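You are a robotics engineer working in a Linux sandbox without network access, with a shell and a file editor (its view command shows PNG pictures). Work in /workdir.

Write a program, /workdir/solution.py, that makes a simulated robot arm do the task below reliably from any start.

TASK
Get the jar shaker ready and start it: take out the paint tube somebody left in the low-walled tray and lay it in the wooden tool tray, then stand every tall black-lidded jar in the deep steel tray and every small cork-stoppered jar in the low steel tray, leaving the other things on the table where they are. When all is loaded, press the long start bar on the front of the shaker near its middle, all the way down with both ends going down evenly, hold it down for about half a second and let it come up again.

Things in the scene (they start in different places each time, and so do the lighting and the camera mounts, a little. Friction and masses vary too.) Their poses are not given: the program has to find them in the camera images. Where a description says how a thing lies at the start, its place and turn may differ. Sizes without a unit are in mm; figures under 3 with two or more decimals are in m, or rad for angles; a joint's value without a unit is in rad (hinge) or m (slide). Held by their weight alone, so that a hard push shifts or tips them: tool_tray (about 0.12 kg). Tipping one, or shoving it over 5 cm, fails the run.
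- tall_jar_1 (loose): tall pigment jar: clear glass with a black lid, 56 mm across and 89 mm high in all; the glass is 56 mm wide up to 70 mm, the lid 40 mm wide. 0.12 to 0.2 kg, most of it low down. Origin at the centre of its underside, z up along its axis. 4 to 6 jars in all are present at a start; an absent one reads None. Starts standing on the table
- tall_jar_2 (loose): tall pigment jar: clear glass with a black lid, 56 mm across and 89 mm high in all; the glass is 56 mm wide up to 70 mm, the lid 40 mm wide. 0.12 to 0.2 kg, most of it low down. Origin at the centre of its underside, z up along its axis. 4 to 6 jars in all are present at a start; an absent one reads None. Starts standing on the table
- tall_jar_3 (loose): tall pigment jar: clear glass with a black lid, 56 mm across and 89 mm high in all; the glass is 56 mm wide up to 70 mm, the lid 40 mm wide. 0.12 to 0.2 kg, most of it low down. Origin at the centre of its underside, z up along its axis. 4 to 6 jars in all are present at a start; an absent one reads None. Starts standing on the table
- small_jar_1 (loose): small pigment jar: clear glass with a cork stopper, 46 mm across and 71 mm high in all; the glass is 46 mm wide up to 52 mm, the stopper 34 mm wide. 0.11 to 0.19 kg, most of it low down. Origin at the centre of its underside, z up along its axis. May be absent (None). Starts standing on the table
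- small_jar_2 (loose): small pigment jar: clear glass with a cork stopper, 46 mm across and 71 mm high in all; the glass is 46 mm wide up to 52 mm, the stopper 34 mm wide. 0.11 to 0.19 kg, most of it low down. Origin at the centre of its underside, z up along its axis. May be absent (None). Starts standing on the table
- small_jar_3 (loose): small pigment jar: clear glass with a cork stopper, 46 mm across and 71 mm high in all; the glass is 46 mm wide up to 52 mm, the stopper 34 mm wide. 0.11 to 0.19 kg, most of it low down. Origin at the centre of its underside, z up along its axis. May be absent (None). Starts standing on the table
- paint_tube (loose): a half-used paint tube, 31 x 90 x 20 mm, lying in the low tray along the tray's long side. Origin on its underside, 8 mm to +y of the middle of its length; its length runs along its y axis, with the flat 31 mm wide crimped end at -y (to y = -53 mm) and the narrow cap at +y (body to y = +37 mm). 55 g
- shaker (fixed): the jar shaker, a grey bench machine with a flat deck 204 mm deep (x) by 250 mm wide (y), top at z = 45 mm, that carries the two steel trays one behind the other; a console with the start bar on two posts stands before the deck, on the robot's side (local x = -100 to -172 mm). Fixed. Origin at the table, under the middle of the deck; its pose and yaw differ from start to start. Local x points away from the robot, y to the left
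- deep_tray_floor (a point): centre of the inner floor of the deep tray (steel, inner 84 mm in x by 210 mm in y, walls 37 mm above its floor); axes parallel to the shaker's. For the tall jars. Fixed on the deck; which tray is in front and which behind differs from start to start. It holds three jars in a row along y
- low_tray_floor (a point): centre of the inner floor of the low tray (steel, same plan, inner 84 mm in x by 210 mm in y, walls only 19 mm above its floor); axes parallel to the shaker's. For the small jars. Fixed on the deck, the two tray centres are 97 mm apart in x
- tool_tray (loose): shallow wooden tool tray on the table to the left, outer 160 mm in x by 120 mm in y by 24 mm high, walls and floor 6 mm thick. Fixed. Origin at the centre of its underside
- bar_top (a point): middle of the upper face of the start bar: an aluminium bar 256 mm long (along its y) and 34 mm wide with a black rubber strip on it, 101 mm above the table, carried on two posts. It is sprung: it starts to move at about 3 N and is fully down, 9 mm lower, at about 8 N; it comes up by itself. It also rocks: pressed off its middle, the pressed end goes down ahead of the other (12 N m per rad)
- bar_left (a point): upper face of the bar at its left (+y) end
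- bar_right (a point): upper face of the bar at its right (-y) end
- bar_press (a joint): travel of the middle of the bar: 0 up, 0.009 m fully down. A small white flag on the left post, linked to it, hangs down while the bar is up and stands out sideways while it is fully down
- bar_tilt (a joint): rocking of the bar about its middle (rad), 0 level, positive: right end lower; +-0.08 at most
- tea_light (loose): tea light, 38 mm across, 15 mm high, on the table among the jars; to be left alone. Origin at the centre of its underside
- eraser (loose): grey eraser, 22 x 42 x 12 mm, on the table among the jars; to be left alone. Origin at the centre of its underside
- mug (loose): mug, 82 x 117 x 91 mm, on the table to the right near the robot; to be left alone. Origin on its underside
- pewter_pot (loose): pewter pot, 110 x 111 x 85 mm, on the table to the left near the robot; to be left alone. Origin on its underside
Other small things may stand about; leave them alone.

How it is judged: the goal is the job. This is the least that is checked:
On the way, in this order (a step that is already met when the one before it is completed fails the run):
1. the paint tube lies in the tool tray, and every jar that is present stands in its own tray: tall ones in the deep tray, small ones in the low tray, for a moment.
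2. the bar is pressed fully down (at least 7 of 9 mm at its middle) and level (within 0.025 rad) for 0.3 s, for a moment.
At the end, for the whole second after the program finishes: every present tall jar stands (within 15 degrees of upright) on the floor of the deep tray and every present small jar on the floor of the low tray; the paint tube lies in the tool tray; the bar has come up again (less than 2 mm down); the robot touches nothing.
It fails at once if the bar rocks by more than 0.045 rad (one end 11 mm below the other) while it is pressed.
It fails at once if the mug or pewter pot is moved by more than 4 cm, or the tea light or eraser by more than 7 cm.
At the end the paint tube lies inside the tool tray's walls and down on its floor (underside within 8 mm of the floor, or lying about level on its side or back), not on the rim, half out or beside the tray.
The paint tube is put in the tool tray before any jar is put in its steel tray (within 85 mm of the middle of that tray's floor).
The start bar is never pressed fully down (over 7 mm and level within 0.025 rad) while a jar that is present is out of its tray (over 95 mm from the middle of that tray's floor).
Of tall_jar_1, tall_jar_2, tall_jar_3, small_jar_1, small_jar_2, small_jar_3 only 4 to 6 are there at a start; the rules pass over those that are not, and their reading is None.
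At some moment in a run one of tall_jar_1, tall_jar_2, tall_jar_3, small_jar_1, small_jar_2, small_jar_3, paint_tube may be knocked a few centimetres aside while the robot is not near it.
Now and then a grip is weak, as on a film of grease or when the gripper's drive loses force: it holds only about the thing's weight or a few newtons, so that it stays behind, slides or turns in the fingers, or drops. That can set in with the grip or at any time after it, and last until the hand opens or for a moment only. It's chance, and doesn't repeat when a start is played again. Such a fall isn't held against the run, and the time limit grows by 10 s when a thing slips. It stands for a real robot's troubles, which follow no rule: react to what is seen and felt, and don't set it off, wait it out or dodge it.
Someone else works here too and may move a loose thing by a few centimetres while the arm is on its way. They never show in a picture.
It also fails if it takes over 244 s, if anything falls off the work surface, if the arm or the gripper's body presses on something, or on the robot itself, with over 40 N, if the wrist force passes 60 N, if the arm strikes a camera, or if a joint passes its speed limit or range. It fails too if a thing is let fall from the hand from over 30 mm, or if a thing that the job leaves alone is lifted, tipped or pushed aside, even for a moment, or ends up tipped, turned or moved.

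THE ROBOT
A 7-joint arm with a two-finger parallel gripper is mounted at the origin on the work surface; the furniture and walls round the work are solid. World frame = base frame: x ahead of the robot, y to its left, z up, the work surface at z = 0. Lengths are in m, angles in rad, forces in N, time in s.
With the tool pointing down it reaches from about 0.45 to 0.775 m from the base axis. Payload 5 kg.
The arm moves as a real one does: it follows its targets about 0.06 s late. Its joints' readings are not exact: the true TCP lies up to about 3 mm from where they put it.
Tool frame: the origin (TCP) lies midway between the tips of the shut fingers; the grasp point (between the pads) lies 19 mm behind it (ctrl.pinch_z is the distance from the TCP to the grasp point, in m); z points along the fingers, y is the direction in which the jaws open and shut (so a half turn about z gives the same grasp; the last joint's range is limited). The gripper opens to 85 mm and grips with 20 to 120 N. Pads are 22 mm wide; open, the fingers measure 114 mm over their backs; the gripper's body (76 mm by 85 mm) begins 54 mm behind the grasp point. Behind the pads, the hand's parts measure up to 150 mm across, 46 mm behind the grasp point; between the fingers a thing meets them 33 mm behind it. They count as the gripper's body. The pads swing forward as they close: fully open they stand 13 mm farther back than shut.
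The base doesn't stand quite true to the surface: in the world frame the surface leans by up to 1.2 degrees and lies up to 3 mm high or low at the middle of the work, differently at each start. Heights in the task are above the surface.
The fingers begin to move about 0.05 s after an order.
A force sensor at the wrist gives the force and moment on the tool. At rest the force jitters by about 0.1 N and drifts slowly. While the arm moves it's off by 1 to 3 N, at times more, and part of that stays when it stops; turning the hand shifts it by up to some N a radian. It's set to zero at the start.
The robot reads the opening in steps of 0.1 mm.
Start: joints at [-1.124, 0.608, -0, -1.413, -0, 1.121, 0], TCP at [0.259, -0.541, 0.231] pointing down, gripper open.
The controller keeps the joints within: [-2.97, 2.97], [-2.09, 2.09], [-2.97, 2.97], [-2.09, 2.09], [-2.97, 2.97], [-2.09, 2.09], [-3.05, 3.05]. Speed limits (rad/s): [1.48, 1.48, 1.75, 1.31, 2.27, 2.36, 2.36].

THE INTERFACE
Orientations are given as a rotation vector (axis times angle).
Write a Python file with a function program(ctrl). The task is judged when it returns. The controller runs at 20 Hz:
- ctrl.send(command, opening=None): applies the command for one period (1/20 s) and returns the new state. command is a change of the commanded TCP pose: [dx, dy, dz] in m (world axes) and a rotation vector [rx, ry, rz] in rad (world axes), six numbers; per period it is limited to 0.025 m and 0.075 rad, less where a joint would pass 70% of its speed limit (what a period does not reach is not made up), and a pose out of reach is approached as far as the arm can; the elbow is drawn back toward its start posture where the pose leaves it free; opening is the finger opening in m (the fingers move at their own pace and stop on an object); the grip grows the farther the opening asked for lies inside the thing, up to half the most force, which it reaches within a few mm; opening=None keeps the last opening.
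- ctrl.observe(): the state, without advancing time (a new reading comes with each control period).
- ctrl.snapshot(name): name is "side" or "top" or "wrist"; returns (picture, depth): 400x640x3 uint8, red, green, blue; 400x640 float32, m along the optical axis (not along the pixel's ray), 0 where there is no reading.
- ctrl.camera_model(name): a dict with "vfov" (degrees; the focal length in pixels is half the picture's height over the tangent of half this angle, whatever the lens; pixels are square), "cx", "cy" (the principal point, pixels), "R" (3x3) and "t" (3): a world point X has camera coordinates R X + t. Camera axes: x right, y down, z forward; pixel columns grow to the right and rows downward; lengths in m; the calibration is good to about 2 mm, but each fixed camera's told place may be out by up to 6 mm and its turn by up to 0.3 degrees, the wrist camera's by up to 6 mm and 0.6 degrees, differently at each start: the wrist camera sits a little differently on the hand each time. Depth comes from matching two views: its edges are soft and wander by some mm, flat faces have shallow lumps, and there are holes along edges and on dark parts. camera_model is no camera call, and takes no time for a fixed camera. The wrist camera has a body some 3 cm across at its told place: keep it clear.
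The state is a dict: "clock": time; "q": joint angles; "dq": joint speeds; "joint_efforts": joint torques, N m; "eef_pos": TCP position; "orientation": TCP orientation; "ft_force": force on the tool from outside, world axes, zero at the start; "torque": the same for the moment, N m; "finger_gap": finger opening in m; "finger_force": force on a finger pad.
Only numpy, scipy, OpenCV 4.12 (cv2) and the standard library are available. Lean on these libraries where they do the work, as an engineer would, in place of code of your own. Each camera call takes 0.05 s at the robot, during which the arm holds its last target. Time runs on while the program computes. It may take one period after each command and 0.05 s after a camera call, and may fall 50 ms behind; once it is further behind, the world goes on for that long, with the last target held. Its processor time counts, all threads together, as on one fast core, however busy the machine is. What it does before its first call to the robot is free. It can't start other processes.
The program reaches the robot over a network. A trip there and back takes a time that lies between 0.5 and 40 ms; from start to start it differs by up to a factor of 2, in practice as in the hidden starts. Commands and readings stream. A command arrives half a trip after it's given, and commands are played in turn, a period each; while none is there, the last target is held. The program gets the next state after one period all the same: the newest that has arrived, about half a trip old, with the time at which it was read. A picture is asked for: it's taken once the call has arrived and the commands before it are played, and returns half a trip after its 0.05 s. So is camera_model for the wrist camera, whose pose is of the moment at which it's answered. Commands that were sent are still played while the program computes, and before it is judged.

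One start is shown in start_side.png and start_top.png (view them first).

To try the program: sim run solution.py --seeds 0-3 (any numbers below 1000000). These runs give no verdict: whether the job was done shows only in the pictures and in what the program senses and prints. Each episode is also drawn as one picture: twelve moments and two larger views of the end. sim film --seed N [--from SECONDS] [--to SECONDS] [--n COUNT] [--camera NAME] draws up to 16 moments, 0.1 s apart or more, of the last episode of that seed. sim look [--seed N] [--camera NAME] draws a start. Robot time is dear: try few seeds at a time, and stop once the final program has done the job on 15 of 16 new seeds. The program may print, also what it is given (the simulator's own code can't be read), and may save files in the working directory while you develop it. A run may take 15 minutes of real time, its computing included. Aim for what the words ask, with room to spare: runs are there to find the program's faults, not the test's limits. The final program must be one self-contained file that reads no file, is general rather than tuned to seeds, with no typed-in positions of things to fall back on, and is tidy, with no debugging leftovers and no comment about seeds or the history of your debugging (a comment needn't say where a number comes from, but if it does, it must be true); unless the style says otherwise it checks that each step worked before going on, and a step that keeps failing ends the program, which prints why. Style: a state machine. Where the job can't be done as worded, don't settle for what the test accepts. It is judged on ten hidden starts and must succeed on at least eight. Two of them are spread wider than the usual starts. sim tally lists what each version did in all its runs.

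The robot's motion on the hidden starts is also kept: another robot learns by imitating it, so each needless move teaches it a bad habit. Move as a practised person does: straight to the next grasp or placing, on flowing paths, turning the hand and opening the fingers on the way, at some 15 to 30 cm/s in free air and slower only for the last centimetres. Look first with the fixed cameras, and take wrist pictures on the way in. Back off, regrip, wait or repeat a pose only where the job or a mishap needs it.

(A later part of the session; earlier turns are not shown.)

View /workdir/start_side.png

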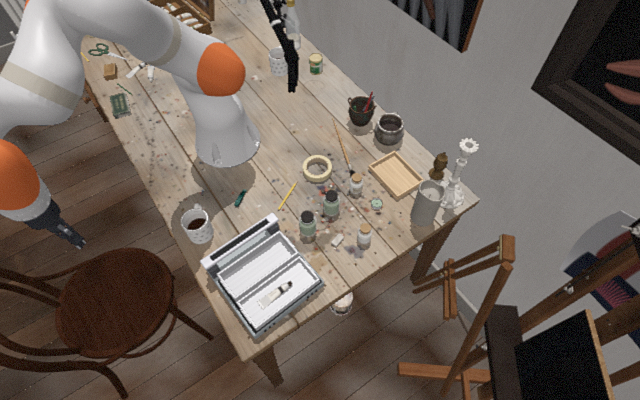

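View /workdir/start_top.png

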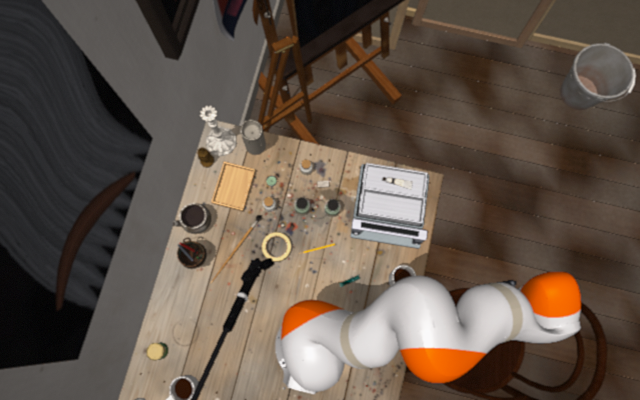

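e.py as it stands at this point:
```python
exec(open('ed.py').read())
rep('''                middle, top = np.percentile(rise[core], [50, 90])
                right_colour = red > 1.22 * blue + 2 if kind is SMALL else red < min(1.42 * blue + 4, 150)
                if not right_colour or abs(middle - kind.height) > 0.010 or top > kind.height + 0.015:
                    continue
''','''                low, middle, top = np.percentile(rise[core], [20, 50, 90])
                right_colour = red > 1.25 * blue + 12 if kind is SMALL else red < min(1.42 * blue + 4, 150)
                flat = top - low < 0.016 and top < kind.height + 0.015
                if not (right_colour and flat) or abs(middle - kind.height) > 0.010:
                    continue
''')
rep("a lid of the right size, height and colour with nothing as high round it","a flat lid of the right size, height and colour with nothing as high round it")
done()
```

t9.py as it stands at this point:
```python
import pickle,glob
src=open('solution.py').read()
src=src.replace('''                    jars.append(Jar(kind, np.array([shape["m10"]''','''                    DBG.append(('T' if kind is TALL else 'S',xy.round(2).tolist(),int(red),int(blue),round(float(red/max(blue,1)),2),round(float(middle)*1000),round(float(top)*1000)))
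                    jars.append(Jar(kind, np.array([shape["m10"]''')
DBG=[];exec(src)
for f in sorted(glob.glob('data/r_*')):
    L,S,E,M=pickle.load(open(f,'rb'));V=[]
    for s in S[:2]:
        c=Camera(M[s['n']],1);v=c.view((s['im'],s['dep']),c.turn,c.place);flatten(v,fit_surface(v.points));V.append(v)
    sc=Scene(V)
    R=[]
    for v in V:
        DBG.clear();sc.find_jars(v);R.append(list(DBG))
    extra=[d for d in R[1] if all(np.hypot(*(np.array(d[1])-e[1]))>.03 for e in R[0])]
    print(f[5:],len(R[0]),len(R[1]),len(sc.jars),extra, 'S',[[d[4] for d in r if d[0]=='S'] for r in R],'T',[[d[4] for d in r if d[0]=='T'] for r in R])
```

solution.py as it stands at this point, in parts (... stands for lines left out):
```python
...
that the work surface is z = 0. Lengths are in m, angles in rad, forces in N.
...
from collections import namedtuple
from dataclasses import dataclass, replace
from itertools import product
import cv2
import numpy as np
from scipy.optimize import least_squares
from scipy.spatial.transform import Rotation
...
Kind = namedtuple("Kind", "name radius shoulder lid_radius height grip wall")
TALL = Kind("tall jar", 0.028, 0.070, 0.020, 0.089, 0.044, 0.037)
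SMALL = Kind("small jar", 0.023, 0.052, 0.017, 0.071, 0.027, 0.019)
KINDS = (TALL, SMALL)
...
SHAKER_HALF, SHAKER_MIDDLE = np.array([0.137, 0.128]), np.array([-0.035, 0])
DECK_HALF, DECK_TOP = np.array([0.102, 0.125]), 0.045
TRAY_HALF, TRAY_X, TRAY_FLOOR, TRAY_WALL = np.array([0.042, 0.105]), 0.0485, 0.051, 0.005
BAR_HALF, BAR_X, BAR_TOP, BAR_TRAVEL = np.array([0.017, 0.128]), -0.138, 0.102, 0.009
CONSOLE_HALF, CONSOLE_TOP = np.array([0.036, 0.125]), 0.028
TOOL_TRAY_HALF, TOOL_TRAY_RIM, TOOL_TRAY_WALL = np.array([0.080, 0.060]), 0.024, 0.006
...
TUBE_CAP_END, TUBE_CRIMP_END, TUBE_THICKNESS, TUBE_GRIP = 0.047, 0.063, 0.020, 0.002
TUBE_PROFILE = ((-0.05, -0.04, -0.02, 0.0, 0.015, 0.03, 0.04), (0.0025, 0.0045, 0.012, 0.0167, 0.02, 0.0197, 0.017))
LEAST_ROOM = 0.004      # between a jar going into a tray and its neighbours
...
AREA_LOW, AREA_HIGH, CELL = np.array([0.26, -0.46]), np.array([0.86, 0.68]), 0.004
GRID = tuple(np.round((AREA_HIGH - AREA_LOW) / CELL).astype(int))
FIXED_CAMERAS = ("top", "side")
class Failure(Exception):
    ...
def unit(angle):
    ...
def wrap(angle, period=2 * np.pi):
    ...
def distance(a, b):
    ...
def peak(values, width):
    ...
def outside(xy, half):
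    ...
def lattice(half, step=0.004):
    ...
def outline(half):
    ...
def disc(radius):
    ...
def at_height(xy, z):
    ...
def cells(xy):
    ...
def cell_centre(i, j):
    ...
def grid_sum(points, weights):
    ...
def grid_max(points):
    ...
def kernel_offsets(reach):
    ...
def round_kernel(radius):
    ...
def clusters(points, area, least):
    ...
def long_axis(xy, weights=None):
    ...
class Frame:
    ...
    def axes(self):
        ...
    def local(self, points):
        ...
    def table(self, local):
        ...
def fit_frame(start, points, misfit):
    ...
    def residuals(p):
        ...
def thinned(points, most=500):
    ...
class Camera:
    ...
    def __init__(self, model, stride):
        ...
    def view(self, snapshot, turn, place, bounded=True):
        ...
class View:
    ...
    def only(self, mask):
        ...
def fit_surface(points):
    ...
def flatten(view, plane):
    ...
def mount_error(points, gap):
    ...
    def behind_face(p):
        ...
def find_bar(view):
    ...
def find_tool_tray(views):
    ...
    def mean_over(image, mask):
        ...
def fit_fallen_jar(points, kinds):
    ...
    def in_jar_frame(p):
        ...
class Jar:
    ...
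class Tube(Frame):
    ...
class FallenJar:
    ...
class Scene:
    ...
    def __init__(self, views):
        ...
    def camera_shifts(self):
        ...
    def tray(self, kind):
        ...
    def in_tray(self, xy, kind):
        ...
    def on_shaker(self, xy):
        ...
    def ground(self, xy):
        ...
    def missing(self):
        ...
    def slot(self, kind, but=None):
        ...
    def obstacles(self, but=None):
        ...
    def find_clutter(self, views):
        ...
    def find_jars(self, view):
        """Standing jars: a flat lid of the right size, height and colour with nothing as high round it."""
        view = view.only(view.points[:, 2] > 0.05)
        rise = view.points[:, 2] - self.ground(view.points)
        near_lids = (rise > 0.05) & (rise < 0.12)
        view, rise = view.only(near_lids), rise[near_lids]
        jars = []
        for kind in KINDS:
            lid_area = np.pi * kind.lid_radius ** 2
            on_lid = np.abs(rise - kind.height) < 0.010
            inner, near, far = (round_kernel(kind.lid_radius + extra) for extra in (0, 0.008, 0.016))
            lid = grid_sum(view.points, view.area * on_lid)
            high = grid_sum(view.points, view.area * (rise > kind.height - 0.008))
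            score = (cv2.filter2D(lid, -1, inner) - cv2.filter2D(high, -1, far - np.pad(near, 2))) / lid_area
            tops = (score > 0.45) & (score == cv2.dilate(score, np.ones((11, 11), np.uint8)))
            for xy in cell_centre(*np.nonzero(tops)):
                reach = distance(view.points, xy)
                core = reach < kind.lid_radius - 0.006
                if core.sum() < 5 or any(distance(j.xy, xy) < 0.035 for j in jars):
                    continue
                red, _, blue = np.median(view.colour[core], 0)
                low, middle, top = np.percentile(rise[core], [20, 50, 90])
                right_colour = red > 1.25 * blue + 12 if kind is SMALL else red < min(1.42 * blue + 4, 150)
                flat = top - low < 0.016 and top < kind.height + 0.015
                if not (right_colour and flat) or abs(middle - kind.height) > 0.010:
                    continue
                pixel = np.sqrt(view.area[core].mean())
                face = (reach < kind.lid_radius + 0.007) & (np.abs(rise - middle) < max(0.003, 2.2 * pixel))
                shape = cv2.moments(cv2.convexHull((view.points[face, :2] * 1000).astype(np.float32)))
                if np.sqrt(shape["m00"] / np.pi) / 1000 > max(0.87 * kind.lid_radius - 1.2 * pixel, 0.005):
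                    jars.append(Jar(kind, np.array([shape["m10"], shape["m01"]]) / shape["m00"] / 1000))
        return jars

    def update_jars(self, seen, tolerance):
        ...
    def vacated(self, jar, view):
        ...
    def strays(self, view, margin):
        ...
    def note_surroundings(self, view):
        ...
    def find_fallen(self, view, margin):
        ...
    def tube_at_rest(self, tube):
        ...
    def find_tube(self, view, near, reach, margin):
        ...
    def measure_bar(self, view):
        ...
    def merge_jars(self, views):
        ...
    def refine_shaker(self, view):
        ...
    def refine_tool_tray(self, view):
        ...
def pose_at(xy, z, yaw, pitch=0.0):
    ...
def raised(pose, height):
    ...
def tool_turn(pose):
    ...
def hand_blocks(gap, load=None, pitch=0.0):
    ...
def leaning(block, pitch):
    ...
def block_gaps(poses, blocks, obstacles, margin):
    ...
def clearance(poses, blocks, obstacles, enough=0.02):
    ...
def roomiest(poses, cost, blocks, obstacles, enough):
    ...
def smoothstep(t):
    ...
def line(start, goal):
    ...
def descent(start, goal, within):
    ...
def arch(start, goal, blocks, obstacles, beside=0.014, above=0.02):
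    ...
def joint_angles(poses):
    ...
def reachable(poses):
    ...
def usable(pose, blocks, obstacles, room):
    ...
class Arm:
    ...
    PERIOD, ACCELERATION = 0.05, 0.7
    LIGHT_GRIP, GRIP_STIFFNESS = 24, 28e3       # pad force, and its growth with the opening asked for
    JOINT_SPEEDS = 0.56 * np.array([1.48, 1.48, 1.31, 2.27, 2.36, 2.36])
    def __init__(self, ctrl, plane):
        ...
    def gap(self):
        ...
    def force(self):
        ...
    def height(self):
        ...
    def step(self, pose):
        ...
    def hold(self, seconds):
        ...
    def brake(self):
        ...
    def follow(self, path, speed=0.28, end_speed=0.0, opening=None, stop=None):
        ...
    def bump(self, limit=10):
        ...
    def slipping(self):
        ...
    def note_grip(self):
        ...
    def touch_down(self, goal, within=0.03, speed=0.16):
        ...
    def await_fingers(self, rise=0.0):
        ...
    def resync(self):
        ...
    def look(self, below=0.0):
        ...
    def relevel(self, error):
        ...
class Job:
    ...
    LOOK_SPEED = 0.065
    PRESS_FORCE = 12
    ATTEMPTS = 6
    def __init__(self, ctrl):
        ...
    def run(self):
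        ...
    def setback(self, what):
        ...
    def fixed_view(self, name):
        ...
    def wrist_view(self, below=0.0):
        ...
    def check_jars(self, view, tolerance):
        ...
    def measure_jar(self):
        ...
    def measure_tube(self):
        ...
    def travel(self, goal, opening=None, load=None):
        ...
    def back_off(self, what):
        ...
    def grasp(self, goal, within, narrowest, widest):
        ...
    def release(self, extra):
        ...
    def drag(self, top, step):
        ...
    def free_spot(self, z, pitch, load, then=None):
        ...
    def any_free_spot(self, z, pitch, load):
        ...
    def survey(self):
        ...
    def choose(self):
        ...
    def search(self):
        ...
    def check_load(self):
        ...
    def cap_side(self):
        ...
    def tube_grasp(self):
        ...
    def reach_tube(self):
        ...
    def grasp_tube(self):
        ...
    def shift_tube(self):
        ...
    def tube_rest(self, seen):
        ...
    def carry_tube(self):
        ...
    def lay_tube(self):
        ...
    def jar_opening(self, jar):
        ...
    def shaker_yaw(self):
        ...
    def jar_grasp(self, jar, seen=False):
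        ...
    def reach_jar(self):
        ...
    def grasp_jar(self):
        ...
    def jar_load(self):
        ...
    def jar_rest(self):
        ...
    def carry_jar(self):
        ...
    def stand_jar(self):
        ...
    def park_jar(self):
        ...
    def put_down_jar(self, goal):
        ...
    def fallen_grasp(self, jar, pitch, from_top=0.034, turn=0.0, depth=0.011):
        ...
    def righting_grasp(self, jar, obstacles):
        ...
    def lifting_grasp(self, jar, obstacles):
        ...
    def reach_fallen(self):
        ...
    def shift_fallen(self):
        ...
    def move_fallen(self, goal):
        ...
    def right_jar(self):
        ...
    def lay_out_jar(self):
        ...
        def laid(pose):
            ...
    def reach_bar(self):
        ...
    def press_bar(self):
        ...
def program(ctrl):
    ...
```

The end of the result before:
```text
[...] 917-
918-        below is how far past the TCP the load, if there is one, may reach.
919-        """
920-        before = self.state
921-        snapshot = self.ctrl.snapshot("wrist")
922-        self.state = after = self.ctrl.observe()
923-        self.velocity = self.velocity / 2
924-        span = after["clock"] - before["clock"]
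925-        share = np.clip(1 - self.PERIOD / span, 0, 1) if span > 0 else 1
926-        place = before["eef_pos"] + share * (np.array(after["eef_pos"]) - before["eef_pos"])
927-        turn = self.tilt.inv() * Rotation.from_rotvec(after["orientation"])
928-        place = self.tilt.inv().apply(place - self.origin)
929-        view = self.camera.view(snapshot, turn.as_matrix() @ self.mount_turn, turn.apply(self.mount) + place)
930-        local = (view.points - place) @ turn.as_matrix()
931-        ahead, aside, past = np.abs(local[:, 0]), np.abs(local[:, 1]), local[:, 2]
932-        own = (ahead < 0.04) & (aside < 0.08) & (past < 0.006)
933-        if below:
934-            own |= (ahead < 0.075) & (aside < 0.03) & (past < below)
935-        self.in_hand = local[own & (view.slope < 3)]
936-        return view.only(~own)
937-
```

```bash
cd /workdir; cat > t11.py <<'E'
import pickle,glob
src=open('solution.py').read()
src=src.replace("if not (right_colour and flat) or abs","if abs").replace('''                    jars.append(Jar(kind, np.array([shape["m10"]''','''                    DBG.append(('T' if kind is TALL else 'S',xy.round(2).tolist(),int(red),int(blue),round(float(middle)*1000),round(float(top-low)*1000,1),bool(right_colour),bool(flat)))
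                    jars.append(Jar(kind, np.array([shape["m10"]''')
DBG=[];exec(src)
A=[]
for f in sorted(glob.glob('data/r_*'))[8:]:
    L,S,E,M=pickle.load(open(f,'rb'));V=[]
    for s in S[:2]:
        c=Camera(M[s['n']],1);v=c.view((s['im'],s['dep']),c.turn,c.place);flatten(v,fit_surface(v.points));V.append(v)
    sc=Scene(V); e=pickle.loads(E[-1][2]); origin,tilt,mount,mt=e[3:7]; cam=Camera(M['wrist'],2)
    for s in S[2:]:
        if s['n']!='wrist': continue
        turn=tilt.inv()*Rotation.from_rotvec(s['b']['orientation']); place=tilt.inv().apply(np.array(s['b']['eef_pos'])-origin)
        v=cam.view((s['im'],s['dep']),turn.as_matrix()@mt,turn.apply(mount)+place)
        DBG.clear(); sc.find_jars(v.only(distance(v.points,place)>0.03))
        A+= [(f[5:13],s['state'])+d for d in DBG]
ok=[a for a in A if a[-1] and a[-2]]
print(len(A),len(ok))
for k in 'ST':
    B=[a for a in ok if a[2]==k]
    B.sort(key=lambda a:(a[4]-1.25*a[5]-12) if k=='S' else min(1.42*a[5]+4,150)-a[4]); print(*B[:6],sep='\n'); print(max(a[7] for a in B))
print('rejected'); print(*[a for a in A if a not in ok and a[4]>1.1*a[5] or (a[2]=='T' and a not in ok)],sep='\n')
E
python3 t11.py
```

```text
404 198
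('r_225394', 'carry_jar', 'S', [0.52, -0.18], 82, 51, 67, 1.4, True, True)
('r_225558', 'carry_jar', 'S', [0.52, -0.18], 82, 51, 67, 1.4, True, True)
('r_225394', 'carry_jar', 'S', [0.52, -0.18], 89, 55, 67, 1.3, True, True)
('r_225558', 'carry_jar', 'S', [0.52, -0.18], 89, 55, 67, 1.2, True, True)
('r_225352', 'carry_jar', 'S', [0.53, -0.21], 97, 61, 67, 1.4, True, True)
('r_225922', 'carry_jar', 'S', [0.6, -0.21], 86, 52, 67, 1.5, True, True)
1.7
('r_226244', 'carry_jar', 'T', [0.51, -0.2], 30, 28, 85, 1.5, True, True)
('r_225577', 'reach_jar', 'T', [0.43, 0.27], 34, 31, 85, 1.2, True, True)
('r_225365', 'reach_jar', 'T', [0.43, 0.27], 33, 31, 86, 1.2, True, True)
('r_225577', 'carry_jar', 'T', [0.53, -0.09], 37, 34, 86, 1.3, True, True)
('r_225376', 'carry_jar', 'T', [0.61, -0.18], 44, 39, 85, 1.4, True, True)
('r_226046', 'carry_jar', 'T', [0.62, -0.17], 44, 39, 86, 1.4, True, True)
4.7
rejected
('r_225365', 'reach_jar', 'S', [0.29, 0.32], 74, 66, 63, 25.2, False, False)
('r_225577', 'reach_jar', 'S', [0.29, 0.32], 75, 68, 63, 24.8, False, False)
('r_226046', 'search', 'S', [0.43, 0.07], 64, 58, 81, 20.5, False, False)
('r_226367', 'reach_jar', 'S', [0.35, 0.47], 74, 65, 62, 21.6, False, False)
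```

```bash
cd /workdir; cat > e.py <<'E'
exec(open('ed.py').read())
rep("red > 1.25 * blue + 12 if","red > 1.33 * blue + 4 if")
done()
E
python3 e.py; python3 t9.py | cut -c1-22 | awk '{print $2,$3,$4}' | sort | uniq -c; sim run solution.py --seeds 104-107
```

```text
     14 4 4 4
      7 5 5 5
      4 6 6 6
seed 104: ran (48.09 s, 0.33 s of it while the program computed)
  peaks (forces smoothed over 0.04 s; joint_speed as a share of its limit): {'wrist_N': 23.32, 'joint_speed': 0.53}; upsets: ['tall_jar_1 knocked at 25.2 s']
  printed:
    found 2 tall and 3 small jars
    done: the bar went down 8.9 mm, rocked 0.001 rad and came up again
seed 105: ran (39.28 s, 0.33 s of it while the program computed)
  peaks (forces smoothed over 0.04 s; joint_speed as a share of its limit): {'wrist_N': 22.47, 'joint_speed': 0.5}; upsets: ['tall_jar_1 was moved 29 mm at 5.2 s', 'small_jar_2 knocked at 25.3 s']
  printed:
    found 2 tall and 2 small jars
    done: the bar went down 9.4 mm, rocked -0.001 rad and came up again
seed 106: ran (59.28 s, 0.37 s of it while the program computed)
  peaks (forces smoothed over 0.04 s; joint_speed as a share of its limit): {'wrist_N': 22.99, 'joint_speed': 0.55}; upsets: ['tall_jar_2 knocked at 39.2 s']
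  printed:
    found 3 tall and 3 small jars
    11.7 s: the grip gave way
    42.7 s: a jar in a tray stands in the way of the next
    done: the bar went down 9.4 mm, rocked 0.001 rad and came up again
seed 107: ran (45.32 s, 0.35 s of it while the program computed)
  peaks (forces smoothed over 0.04 s; joint_speed as a share of its limit): {'wrist_N': 19.05, 'joint_speed': 0.55}
  printed:
    found 2 tall and 3 small jars
    done: the bar went down 9.3 mm, rocked -0.000 rad and came up again
seed 104 drawn, picture: /workdir/pics/film_46_104.png
seed 105 drawn, picture: /workdir/pics/film_46_105.png
seed 106 drawn, picture: /workdir/pics/film_46_106.png
seed 107 drawn, picture: /workdir/pics/film_46_107.png
4 run
```

View /workdir/pics/film_46_106.png

View /workdir/pics/film_46_104.png

View /workdir/pics/film_46_105.png

View /workdir/pics/film_46_107.png

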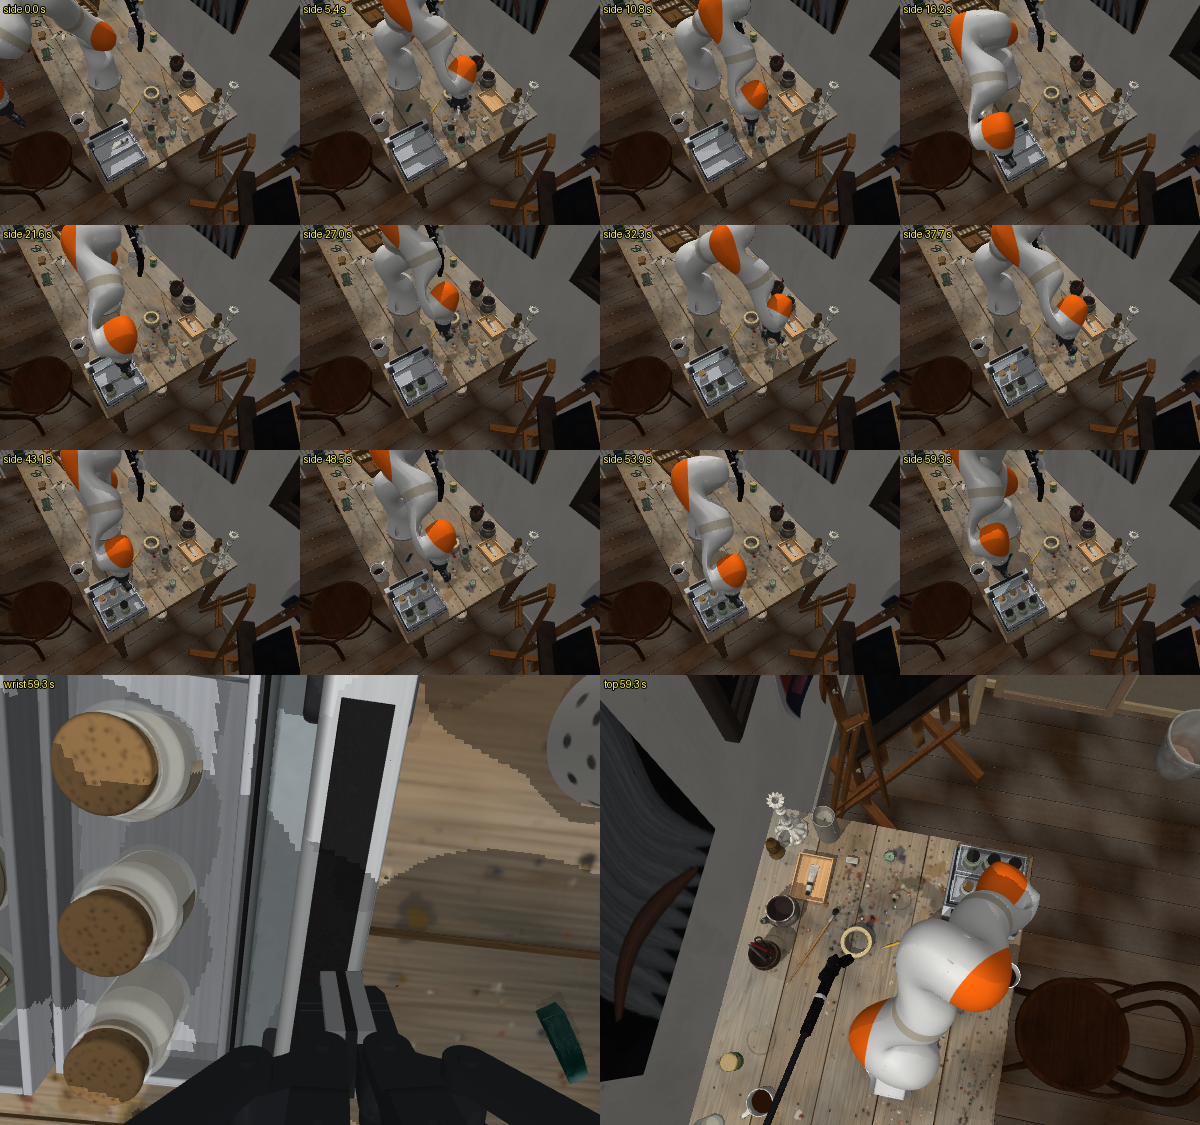

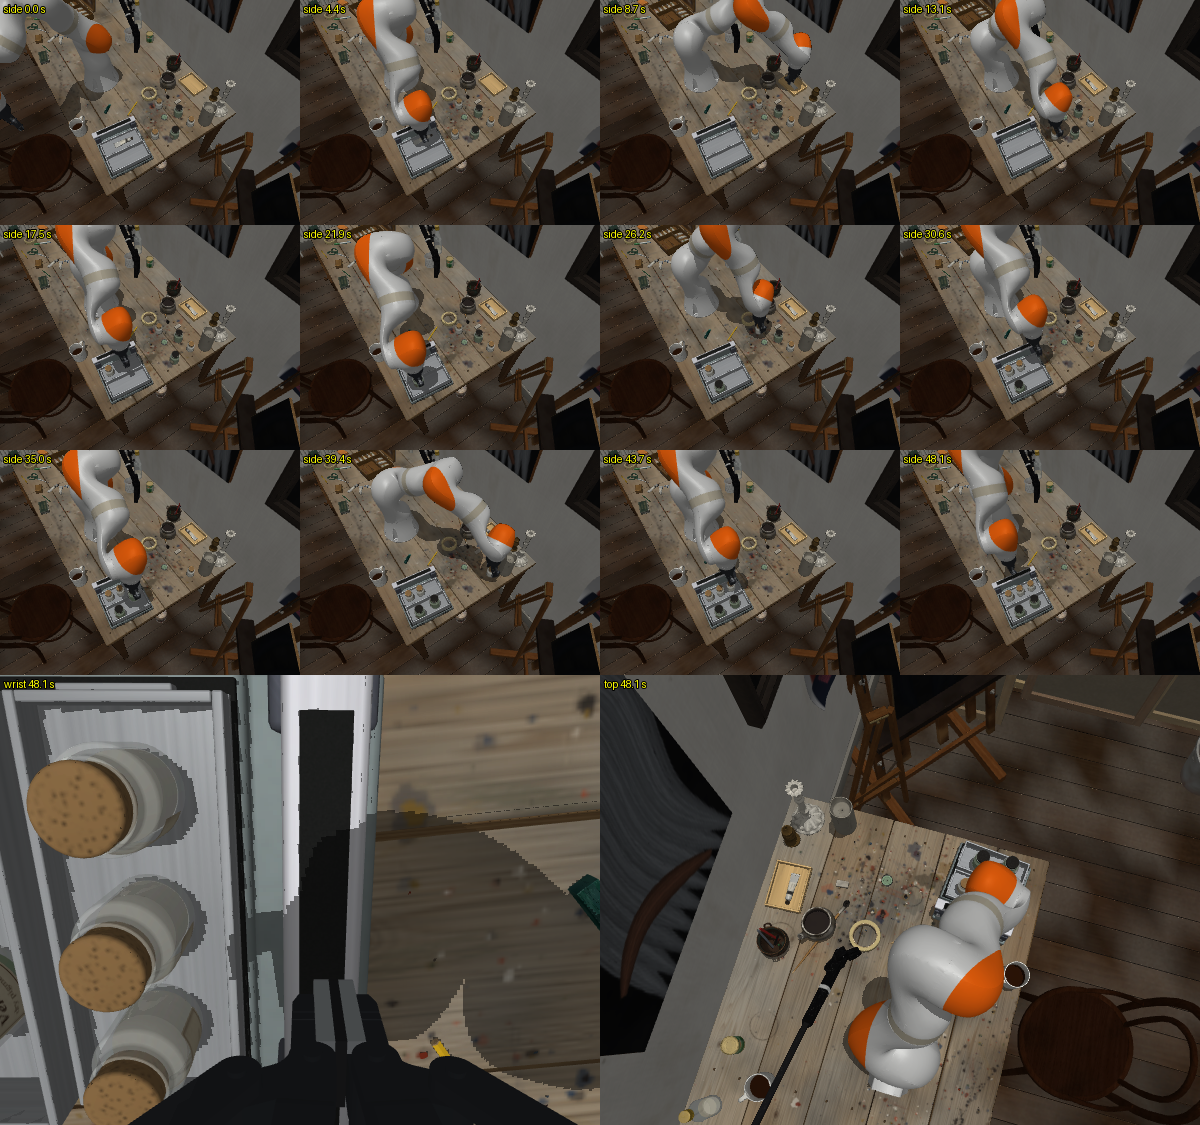

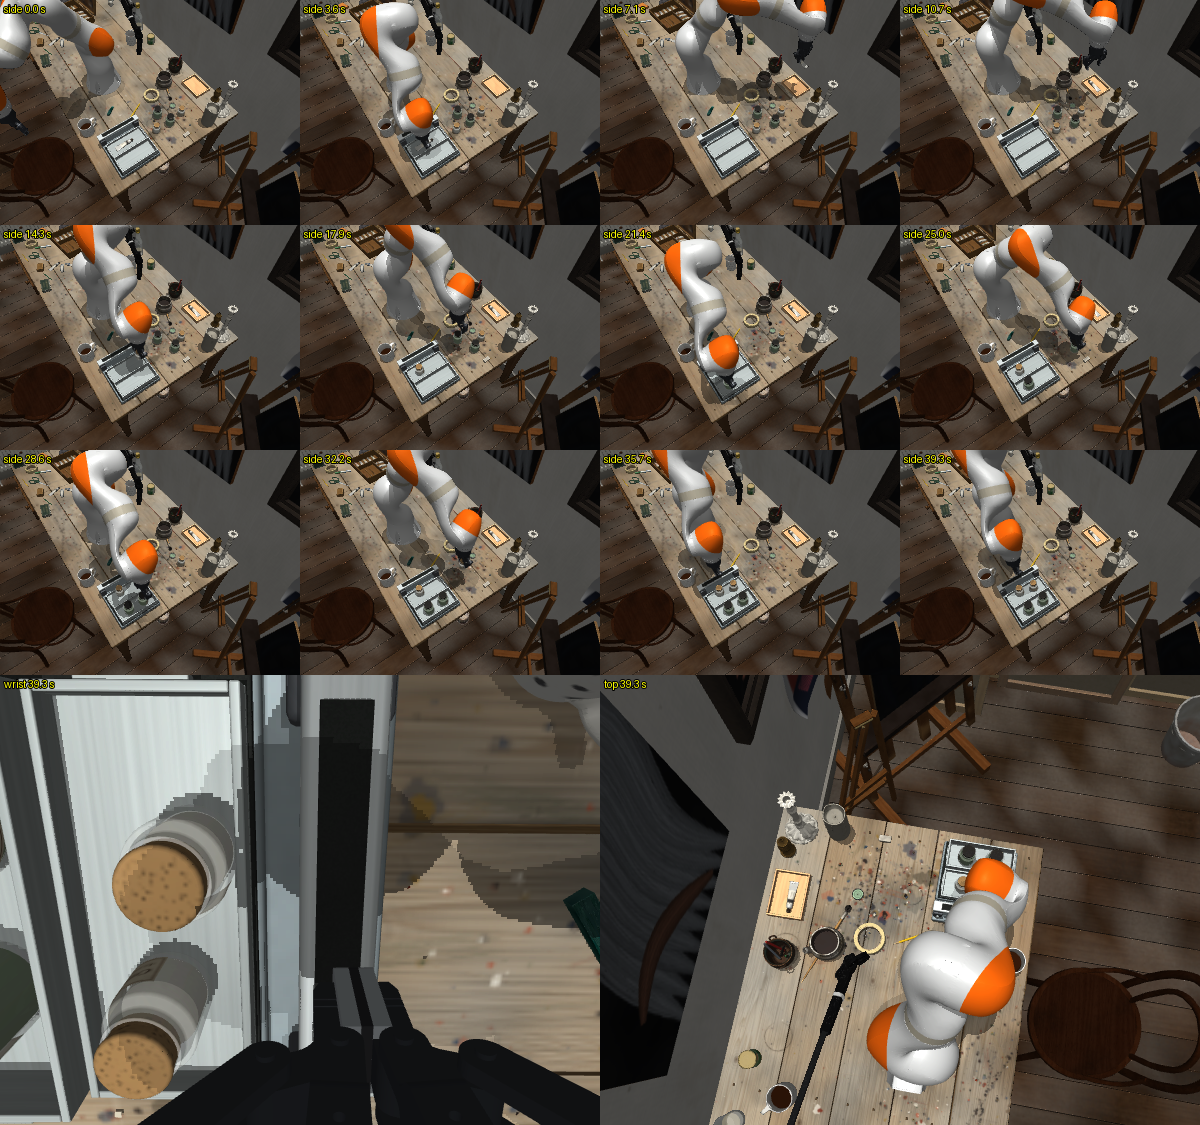

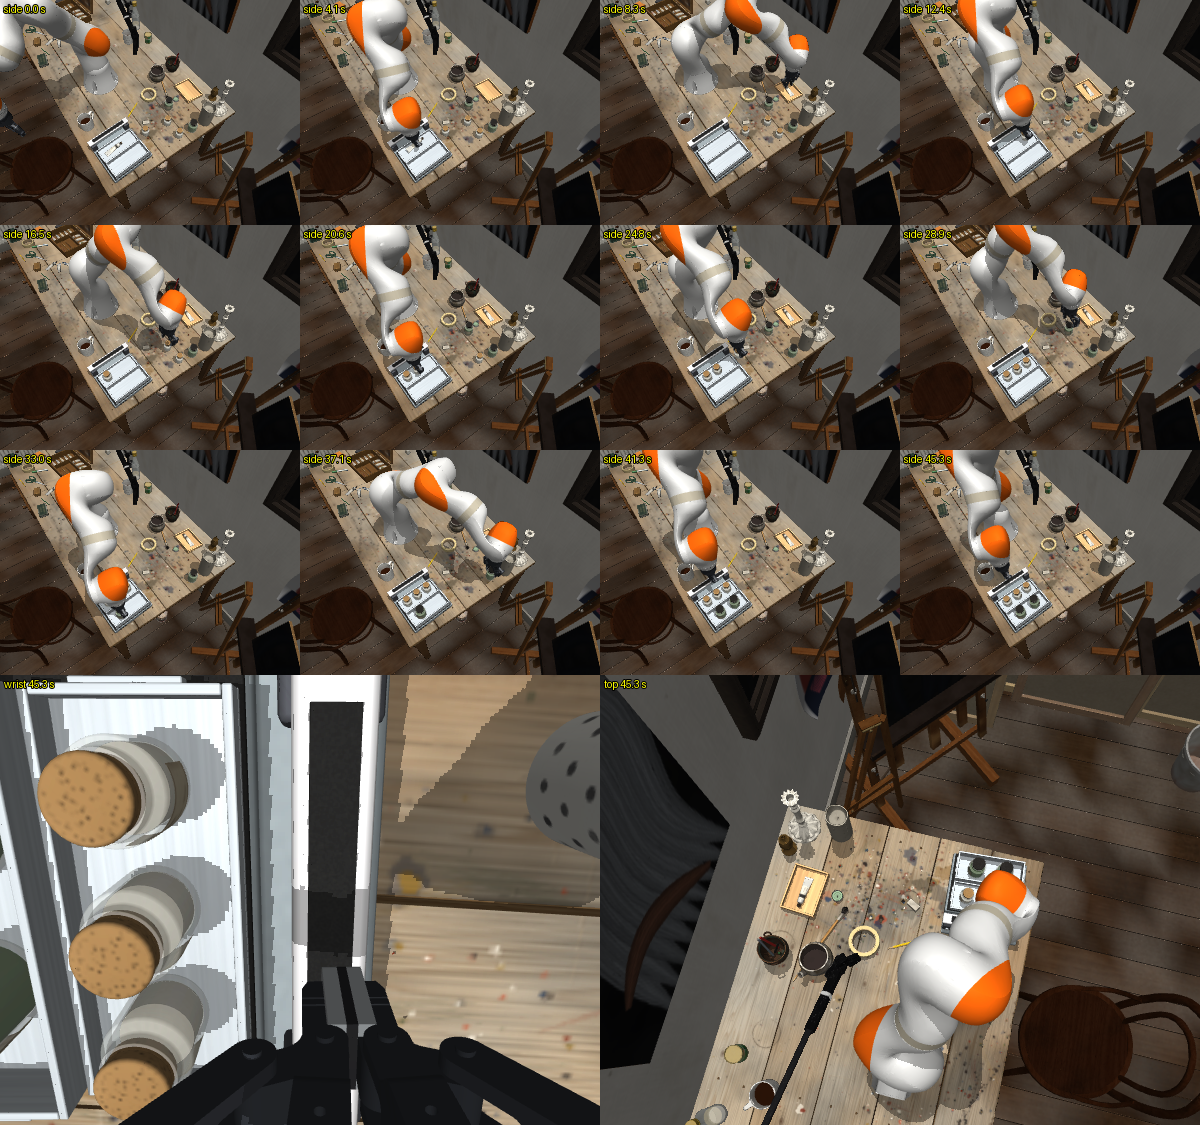

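```bash
cd /workdir; sim film --seed 105 --from 5 --to 12.5 --n 16 --camera side; grep -n "def travel" -A75 solution.py; grep -n "def carry_tube" -A60 solution.py
```

```text
picture: /workdir/pics/part_1_105.png
1035:    def travel(self, goal, opening=None, load=None):
1036-        """Arch over to a point above the goal, arriving on the way down. False if cut short."""
1037-        arm = self.arm
1038-        if load and arm.opening > 0:
1039-            arm.opening = 0.0
1040-            arm.hold(0.15)
1041-        blocks = [block for pitch in {arm.pose[4], goal[4]}
1042-                  for block in hand_blocks(max(arm.gap, opening or 0), load, pitch)]
1043-        path, clear = arch(arm.pose, goal, blocks, self.scene.obstacles())
1044-        bumped = arm.bump(18)
1045-        if arm.follow(path, end_speed=self.LOOK_SPEED, opening=None if opening is None else (clear, opening),
1046-                      stop=lambda: bumped() or bool(load and arm.slipping())):
1047-            return True
1048-        if bumped():
1049-            self.back_off("the hand met something on its way")
1050-        else:
1051-            arm.brake()
1052-        return False
1053-
1054-    def back_off(self, what):
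1055-        arm = self.arm
1056-        arm.step(arm.pose - arm.velocity * 0.08)
1057-        arm.follow(line(arm.pose, raised(arm.pose, 0.03)), 0.15)
1058-        self.setback(what)
1059-
1060-    def grasp(self, goal, within, narrowest, widest):
1061-        """Go down and shut the fingers; while they move, check on the trays. True if the thing is firmly held."""
1062-        arm = self.arm
1063-        if not arm.follow(descent(arm.pose, goal, within), 0.16, stop=arm.bump()):
1064-            self.back_off("the fingers met something on the way down")
1065-            return False
1066-        wide, free = arm.opening, arm.usual_force.copy()
1067-        for _ in range(2):
1068-            arm.opening = 0.0
1069-            arm.hold(0.05)
1070-            if self.jar:
1071-                self.check_jars(self.fixed_view("side"), 0.008)
1072-            arm.await_fingers(rise=0.0002 if self.tube else 0.001)
1073-            arm.note_grip()
1074-            snagged = np.linalg.norm((arm.force - free)[:2]) > 12
1075-            fits = narrowest < arm.gap < widest and not snagged
1076-            if fits and arm.state["finger_force"] > 35:
1077-                return True
1078-            arm.opening = wide
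1079-            arm.await_fingers()
1080-            if not fits:
1081-                break
1082-            self.setback("the grip is weak")
1083-            arm.follow(line(arm.pose, goal), 0.05)
1084-        self.back_off("the fingers got no hold")
1085-        return False
1086-
1087-    def release(self, extra):
1088-        self.arm.opening = min(self.arm.gap + extra, 0.085)
1089-        self.arm.hold(0.05)
1090-
1091-    def drag(self, top, step):
1092-        """Rest the shut fingertips on a thing's top and draw it along by the step."""
1093-        arm = self.arm
1094-        if not usable(raised(top, 0.003), hand_blocks(0), self.scene.obstacles(), 0):
1095-            raise Failure("a thing lies where the fingers cannot get at it")
1096-        arm.opening = 0.0
1097-        arm.follow(descent(arm.pose, raised(top, 0.003), 0.04), 0.1, stop=arm.bump())
1098-        arm.hold(0.15)
1099-        free = arm.force[2]
1100-        while arm.force[2] - free < 2 and arm.pose[2] > top[2] - 0.006:
1101-            arm.step(raised(arm.pose, -0.0002))
1102-        count = int(np.linalg.norm(step) / 0.0008)
1103-        for _ in range(count):
1104-            arm.step(raised(arm.pose + step / count, np.clip(1.2e-5 * (arm.force[2] - free - 6), -2e-4, 4e-4)))
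1105-            if np.linalg.norm(arm.force) > 30:
1106-                break
1107-
1108-    def free_spot(self, z, pitch, load, then=None):
1109-        """The nearest pose at which a load can be put on the open table and then(pose) holds, or None."""
1110-        scene, here = self.scene, self.arm.pose
1307:    def carry_tube(self):
1308-        arm, scene = self.arm, self.scene
1309-        start = arm.pose
1310-        above = raised(self.tube_rest(seen=distance(start, scene.tool_tray.xy) < 0.08), 0.08)
1311-        arrived = self.travel(above, load=(0, 0, TUBE_CRIMP_END, 0.016, 0, -self.hang - 0.01))
1312-        self.tube = replace(self.tube, xy=arm.pose[:2], yaw=self.tube.yaw + arm.pose[3] - start[3])
1313-        if not arrived:
1314-            return self.check_load
1315-        view = self.wrist_view(0.06)
1316-        if not scene.refine_tool_tray(view):
1317-            self.setback("the tool tray is not where it was")
1318-            scene.tool_tray = find_tool_tray([self.fixed_view(name) for name in FIXED_CAMERAS])
1319-            return self.carry_tube
1320-        self.check_jars(view, 0)
1321-        scene.note_surroundings(view)
1322-        return self.lay_tube
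1323-
1324-    def lay_tube(self):
1325-        arm = self.arm
1326-        ends = self.measure_tube()
1327-        self.hang = 0.03 if ends is None else max(ends.max(), TUBE_GRIP)
1328-        start, goal = arm.pose, self.tube_rest(seen=True)
1329-        if abs(goal[3] - start[3]) > 0.6 or distance(goal, start) > 0.06:
1330-            self.setback("the tool tray, or a thing beside it, has been moved")
1331-            return self.carry_tube
1332-        landed = arm.touch_down(goal, 0.05, 0.16 if self.hang < 0.012 else 0.06)
1333-        self.tube = replace(self.tube, xy=arm.pose[:2], yaw=self.tube.yaw + arm.pose[3] - start[3])
1334-        if not landed:
1335-            if arm.slipping():
1336-                return self.check_load
1337-            self.back_off("the tube met something above the tool tray")
1338-            return self.carry_tube
1339-        self.release(0.012)
1340-        arm.look(0.06)
1341-        arm.await_fingers()
1342-        ends = self.measure_tube()
1343-        if ends is None or np.abs(arm.pose[2] - ends - TOOL_TRAY_WALL).max() > 0.006:
1344-            self.setback("the tube is not seen flat on the tool tray's floor")
1345-            return self.search
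1346-        self.tube = None
1347-        return self.choose
1348-
1349-    # ---- states: the jars
1350-
1351-    def jar_opening(self, jar):
1352-        cramped = self.scene.ground(jar.xy) > DECK_TOP
1353-        return 2 * jar.kind.radius + (0.012 if cramped else 0.022)
1354-
1355-    def shaker_yaw(self):
1356-        """The yaw that puts the jaws across the trays, whichever way round needs the smaller turn."""
1357-        yaw = self.scene.shaker.yaw
1358-        return yaw + np.pi / 2 * (1 if self.arm.pose[3] > yaw + 0.5 else -1)
1359-
1360-    def jar_grasp(self, jar, seen=False):
1361-        """A roomy grasp and its room: near the yaw for the trays or, once seen from close by, the present yaw."""
1362-        blocks, obstacles = hand_blocks(self.jar_opening(jar)), self.scene.obstacles(but=jar)
1363-        yaw, enough = (self.arm.pose[3], 0.006) if seen else (self.shaker_yaw(), 0.012)
1364-        low = pose_at(jar.xy, self.scene.ground(jar.xy) + jar.kind.grip, yaw)
1365-        if usable(low, blocks, obstacles, enough):
1366-            return low, enough
1367-        changes = np.array([(0, 0, up, turn, 0) for up in (0, 0.012) for turn in np.radians(np.arange(-300, 301, 10))])
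```

View /workdir/pics/part_1_105.png

```bash
cd /workdir; grep -n "^def arch" -A50 solution.py; grep -n "^def hand_blocks" -A50 solution.py; grep -n "def tube_rest" -A22 solution.py; grep -n "def note_surroundings" -A14 solution.py; grep -n "^def grid_max" -B14 -A14 solution.py
```

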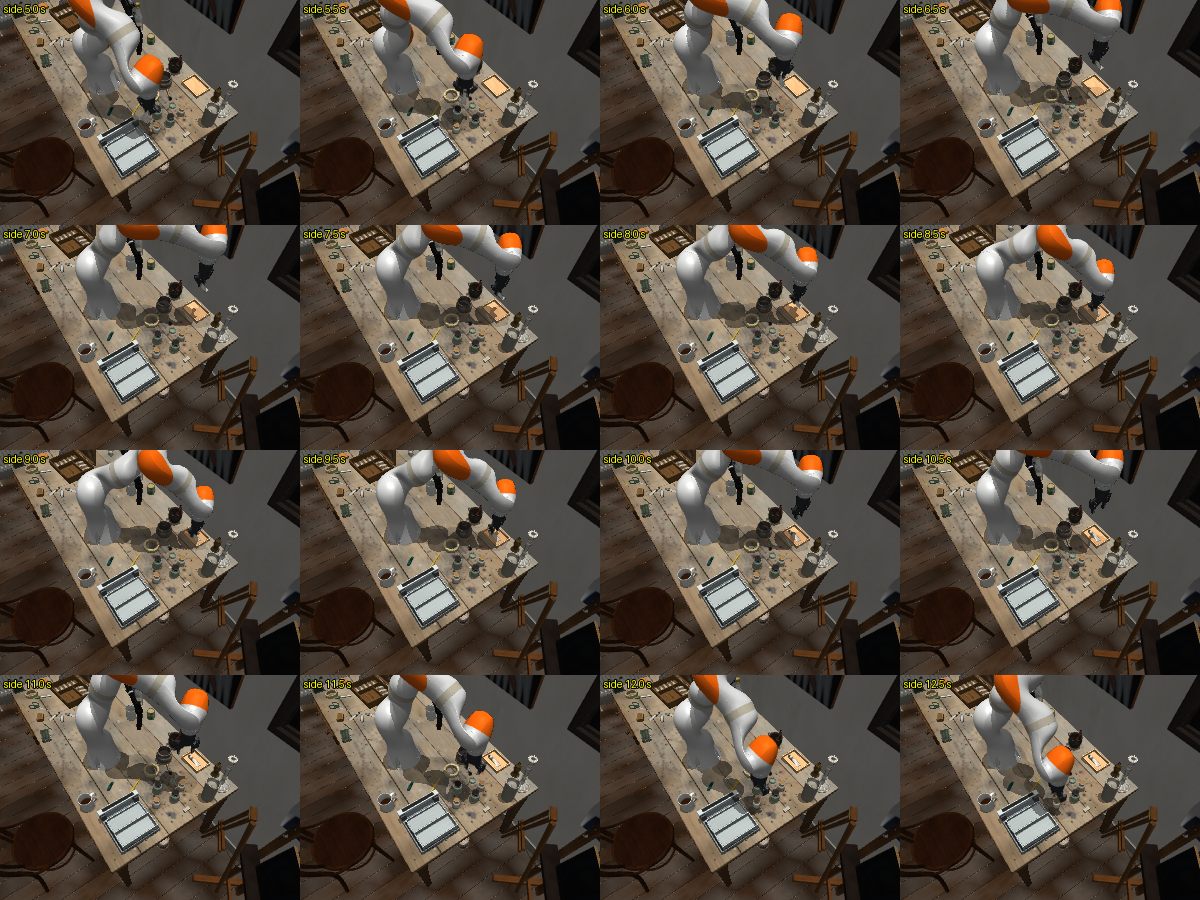

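```text
713:def arch(start, goal, blocks, obstacles, beside=0.014, above=0.02):
714-    """The lowest path up, over the obstacles and down again to the goal or a point right above it.
715-
716-    Returns the path and the index at which the hand is clear of where it started.
717-    """
718-    progress = smoothstep(np.linspace(0, 1, 41))
719-    path = start + progress[:, None] * (goal - start)
720-    path[:, 3:] = start[3:] + smoothstep(progress)[:, None] * (goal - start)[3:]
721-    path[:, 2] = min(start[2], goal[2])
722-    floor = path[:, 2].copy()
723-    for gap, height in block_gaps(path, blocks, obstacles, above):
724-        floor = np.maximum(floor, np.where(gap < beside, height + above, 0).max(1, initial=0))
725-    length = max(distance(start, goal), 1e-3)
726-    share, bend = min(0.08 / length, 0.5), min(0.03, length / 3)
727-    lift = bend if floor[progress < share].max() > start[2] or start[2] < 0.13 else 0.0
728-    dip = (lift * (1 - np.sqrt(progress / share)).clip(0) ** 2
729-           + bend * (1 - np.sqrt((1 - progress) / share)).clip(0) ** 2)
730-    first = max(start[2] + lift / 2, floor[0]) + lift + np.arange(0, 0.25, 0.004)
731-    last = ((floor + dip)[1:] - first[:, None] * (1 - progress[1:])) / progress[1:]
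732-    last = np.maximum(last.max(1), goal[2] + bend)
733-    best = np.argmin(first + last + 0.2 * np.abs(first - last))
734-    path[:, 2] = first[best] + progress * (last[best] - first[best]) - dip
735-    rise = line(start, path[0])
736-    return np.vstack([rise, path[1:]]), len(rise)
737-
738-
739-def joint_angles(poses):
740-    """Joints 1, 2, 4, 5, 6 and 7 with the elbow straight up, and the distance from shoulder to wrist."""
741-    upper, fore, shoulder, hand = 0.42, 0.40, 0.36, 0.30
742-    tool = tool_turn(poses)
743-    x, y, up = (poses[:, :3] - tool.apply([0, 0, hand]) - [0, 0, shoulder]).T
744-    turn, out = np.arctan2(y, x), np.hypot(x, y)
745-    reach = np.hypot(out, up)
746-    elbow = np.arccos(np.clip((reach ** 2 - upper ** 2 - fore ** 2) / (2 * upper * fore), -1, 1))
747-    lean = np.arctan2(out, up) - np.arctan2(fore * np.sin(elbow), upper + fore * np.cos(elbow))
748-    wrist = (Rotation.from_euler("ZY", np.column_stack([turn, lean + elbow])).inv() * tool).as_matrix()
749-    twist, flex = np.arctan2(wrist[:, 1, 2], wrist[:, 0, 2]), np.arccos(wrist[:, 2, 2].clip(-1, 1))
750-    plain = turn - poses[:, 3]
751-    spin = plain + wrap(np.arctan2(-wrist[:, 2, 1], wrist[:, 2, 0]) - plain)
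752-    return np.column_stack([turn, lean, elbow, twist, flex, spin]), reach
753-
754-
755-def reachable(poses):
756-    joints, reach = joint_angles(poses)
757-    wrist_free = (joints[:, 4] > 0.4) & (joints[:, 4] < 2.0) & (np.abs(joints[:, 5]) < 2.8)
758-    return (reach > 0.414) & (reach < 0.805) & wrist_free
759-
760-
761-def usable(pose, blocks, obstacles, room):
762-    return reachable(pose[None])[0] and clearance(pose[None], blocks, obstacles)[0] > room
763-
634:def hand_blocks(gap, load=None, pitch=0.0):
635-    """The hand seen from below, as blocks (x, y, half x, half y, rounding, height over the TCP)."""
636-    side = gap / 2
637-    tip = 0.057 - np.sqrt(0.057 ** 2 - (side - 0.0063) ** 2)
638-    blocks = [(0, 0, 0.011, side + 0.0146, 0, tip),         # the fingers and what they close on
639-              (0, 0, 0.014, side + 0.020, 0, tip + 0.033),  # three tiers of finger links
640-              (0, 0, 0.020, side + 0.032, 0, tip + 0.044),
641-              (0, 0, 0.020, 0.069, 0, 0.072),
642-              (0, 0, 0.020, 0.025, 0.018, 0.072),           # the gripper's body
643-              (0.084, 0.013, 0.008, 0.008, 0.013, 0.122),   # the camera
644-              (0, 0, 0, 0, 0.055, 0.150),                   # the flange
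645-              (0, 0, 0, 0, 0.088, 0.215)]                   # the wrist
646-    if abs(pitch) > 0.01:
647-        blocks = [leaning(block, pitch) for block in blocks]
648-    return blocks + ([load] if load else [])
649-
650-
651-def leaning(block, pitch):
652-    """The upright block that covers one that leans with the hand."""
653-    x, y, half_x, half_y, rounding, bottom = block
654-    half = half_x + rounding
655-    corners = np.array(list(product((x - half, x + half), (bottom, 1.7 * bottom + 0.025))))
656-    ahead, up = (corners @ np.array([unit(-pitch), unit(np.pi / 2 - pitch)])).T
657-    return (ahead.max() + ahead.min()) / 2, y, np.ptp(ahead) / 2, half_y + rounding, 0, up.min()
658-
659-
660-def block_gaps(poses, blocks, obstacles, margin):
661-    """Per block: each nearby obstacle point's distance beside it, and the TCP height that clears the point."""
662-    poses = poses.astype(np.float32)
663-    cos, sin = np.cos(poses[:, 3:4]), np.sin(poses[:, 3:4])
664-    beyond = np.maximum(poses[:, :2].min(0) - obstacles[:, :2], obstacles[:, :2] - poses[:, :2].max(0)).max(1)
665-    for x, y, half_x, half_y, rounding, bottom in blocks:
666-        span = np.hypot(abs(x) + half_x, abs(y) + half_y) + rounding + margin
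667-        near = obstacles[(beyond < span) & (obstacles[:, 2] - bottom > poses[:, 2].min() - margin)]
668-        near = near.astype(np.float32)
669-        dx, dy = near[:, 0] - poses[:, :1], near[:, 1] - poses[:, 1:2]
670-        ahead = (np.abs(dx * cos + dy * sin - x) - half_x).clip(0)
671-        aside = (np.abs(dy * cos - dx * sin - y) - half_y).clip(0)
672-        yield np.sqrt(ahead * ahead + aside * aside) - rounding, near[:, 2] - bottom
673-
674-
675-def clearance(poses, blocks, obstacles, enough=0.02):
676-    """Room round the hand at each pose and on the way straight down to it."""
677-    room = np.full(len(poses), enough)
678-    for beside, height in block_gaps(poses, blocks, obstacles, enough):
679-        room = np.minimum(room, np.maximum(beside, poses[:, 2:3] - height).min(1, initial=enough))
680-    return room
681-
682-
683-def roomiest(poses, cost, blocks, obstacles, enough):
684-    """The reachable pose with the best balance of cost and room, and its room."""
1291:    def tube_rest(self, seen):
1292-        """Where to lay the tube: along the tool tray and near its middle, with room for the hand.
1293-
1294-        Once the place has been seen from close by, less room will do and turning is dearer.
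1295-        """
1296-        tray, yaw = self.scene.tool_tray, self.arm.pose[3]
1297-        middle = (TUBE_CAP_END - TUBE_CRIMP_END) / 2 * self.cap_side()
1298-        along = yaw + wrap(tray.yaw - yaw, np.pi)
1299-        options = np.array(list(product((0, np.pi, -np.pi), (0, -0.25, 0.25, -0.5, 0.5),
1300-                                        (0, -0.008, 0.008), (0, -0.01, 0.01, -0.019, 0.019))))
1301-        poses = np.array([pose_at(tray.table([x, y]) - middle * unit(along + flip + turn),
1302-                                  TOOL_TRAY_WALL + self.hang, along + flip + turn) for flip, turn, x, y in options])
1303-        cost = (1.5 if seen else 0.3) * np.abs(poses[:, 3] - yaw) + np.abs(options) @ [0, 1, 15, 15]
1304-        blocks = hand_blocks(0.034, (middle, 0, 0.056, 0.016, 0, -self.hang))
1305-        return roomiest(poses, cost, blocks, self.scene.obstacles(), 0.006 if seen else 0.012)[0]
1306-
1307-    def carry_tube(self):
1308-        arm, scene = self.arm, self.scene
1309-        start = arm.pose
1310-        above = raised(self.tube_rest(seen=distance(start, scene.tool_tray.xy) < 0.08), 0.08)
1311-        arrived = self.travel(above, load=(0, 0, TUBE_CRIMP_END, 0.016, 0, -self.hang - 0.01))
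1312-        self.tube = replace(self.tube, xy=arm.pose[:2], yaw=self.tube.yaw + arm.pose[3] - start[3])
1313-        if not arrived:
521:    def note_surroundings(self, view):
522-        """Add what a wrist view shows standing on the table, known jars aside, to the obstacles for this move."""
523-        points = view.points[(view.points[:, 2] > 0.009) & (view.slope < 3)]
524-        other = ~self.on_shaker(points) & ((self.ground(points) == 0) | (points[:, 2] > 0.035))
525-        for jar in self.jars:
526-            other &= distance(points, jar.xy) > jar.kind.radius + 0.012
527-        height = grid_max(points[other]) * (grid_sum(points[other], np.ones(other.sum())) > 3)
528-        i, j = np.nonzero(height)
529-        self.nearby = at_height(cell_centre(i, j), height[i, j])
530-
531-    def find_fallen(self, view, margin):
532-        """Groups of stray points that are of a jar's size, the largest first."""
533-        groups = [g for g in self.strays(view, margin) if 0.001 < g.area.sum() < 0.012
534-                  and np.percentile(g.points[:, 2] - self.ground(g.points), 90) > 0.035]
535-        return [g.points for g in sorted(groups, key=lambda g: -g.area.sum())]
99-def cells(xy):
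100-    index = ((xy[:, :2] - AREA_LOW) / CELL).astype(int)
101-    return index[:, 0].clip(0, GRID[0] - 1), index[:, 1].clip(0, GRID[1] - 1)
102-
103-
104-def cell_centre(i, j):
105-    return AREA_LOW + (np.stack([i, j], -1) + 0.5) * CELL
106-
107-
108-def grid_sum(points, weights):
109-    flat = np.ravel_multi_index(cells(points), GRID)
110-    return np.bincount(flat, weights, GRID[0] * GRID[1]).reshape(GRID).astype(np.float32)
111-
112-
113:def grid_max(points):
114-    grid = np.zeros(GRID, np.float32)
115-    order = points[np.argsort(points[:, 2])]
116-    grid[cells(order)] = order[:, 2]
117-    return grid
118-
119-
120-def kernel_offsets(reach):
121-    count = int(reach / CELL + 1e-6)
122-    steps = np.arange(-count, count + 1) * CELL
123-    return np.stack(np.meshgrid(steps, steps, indexing="ij"), -1)
124-
125-
126-def round_kernel(radius):
127-    return (np.linalg.norm(kernel_offsets(radius), axis=-1) <= radius + 1e-6).astype(np.uint8)
```

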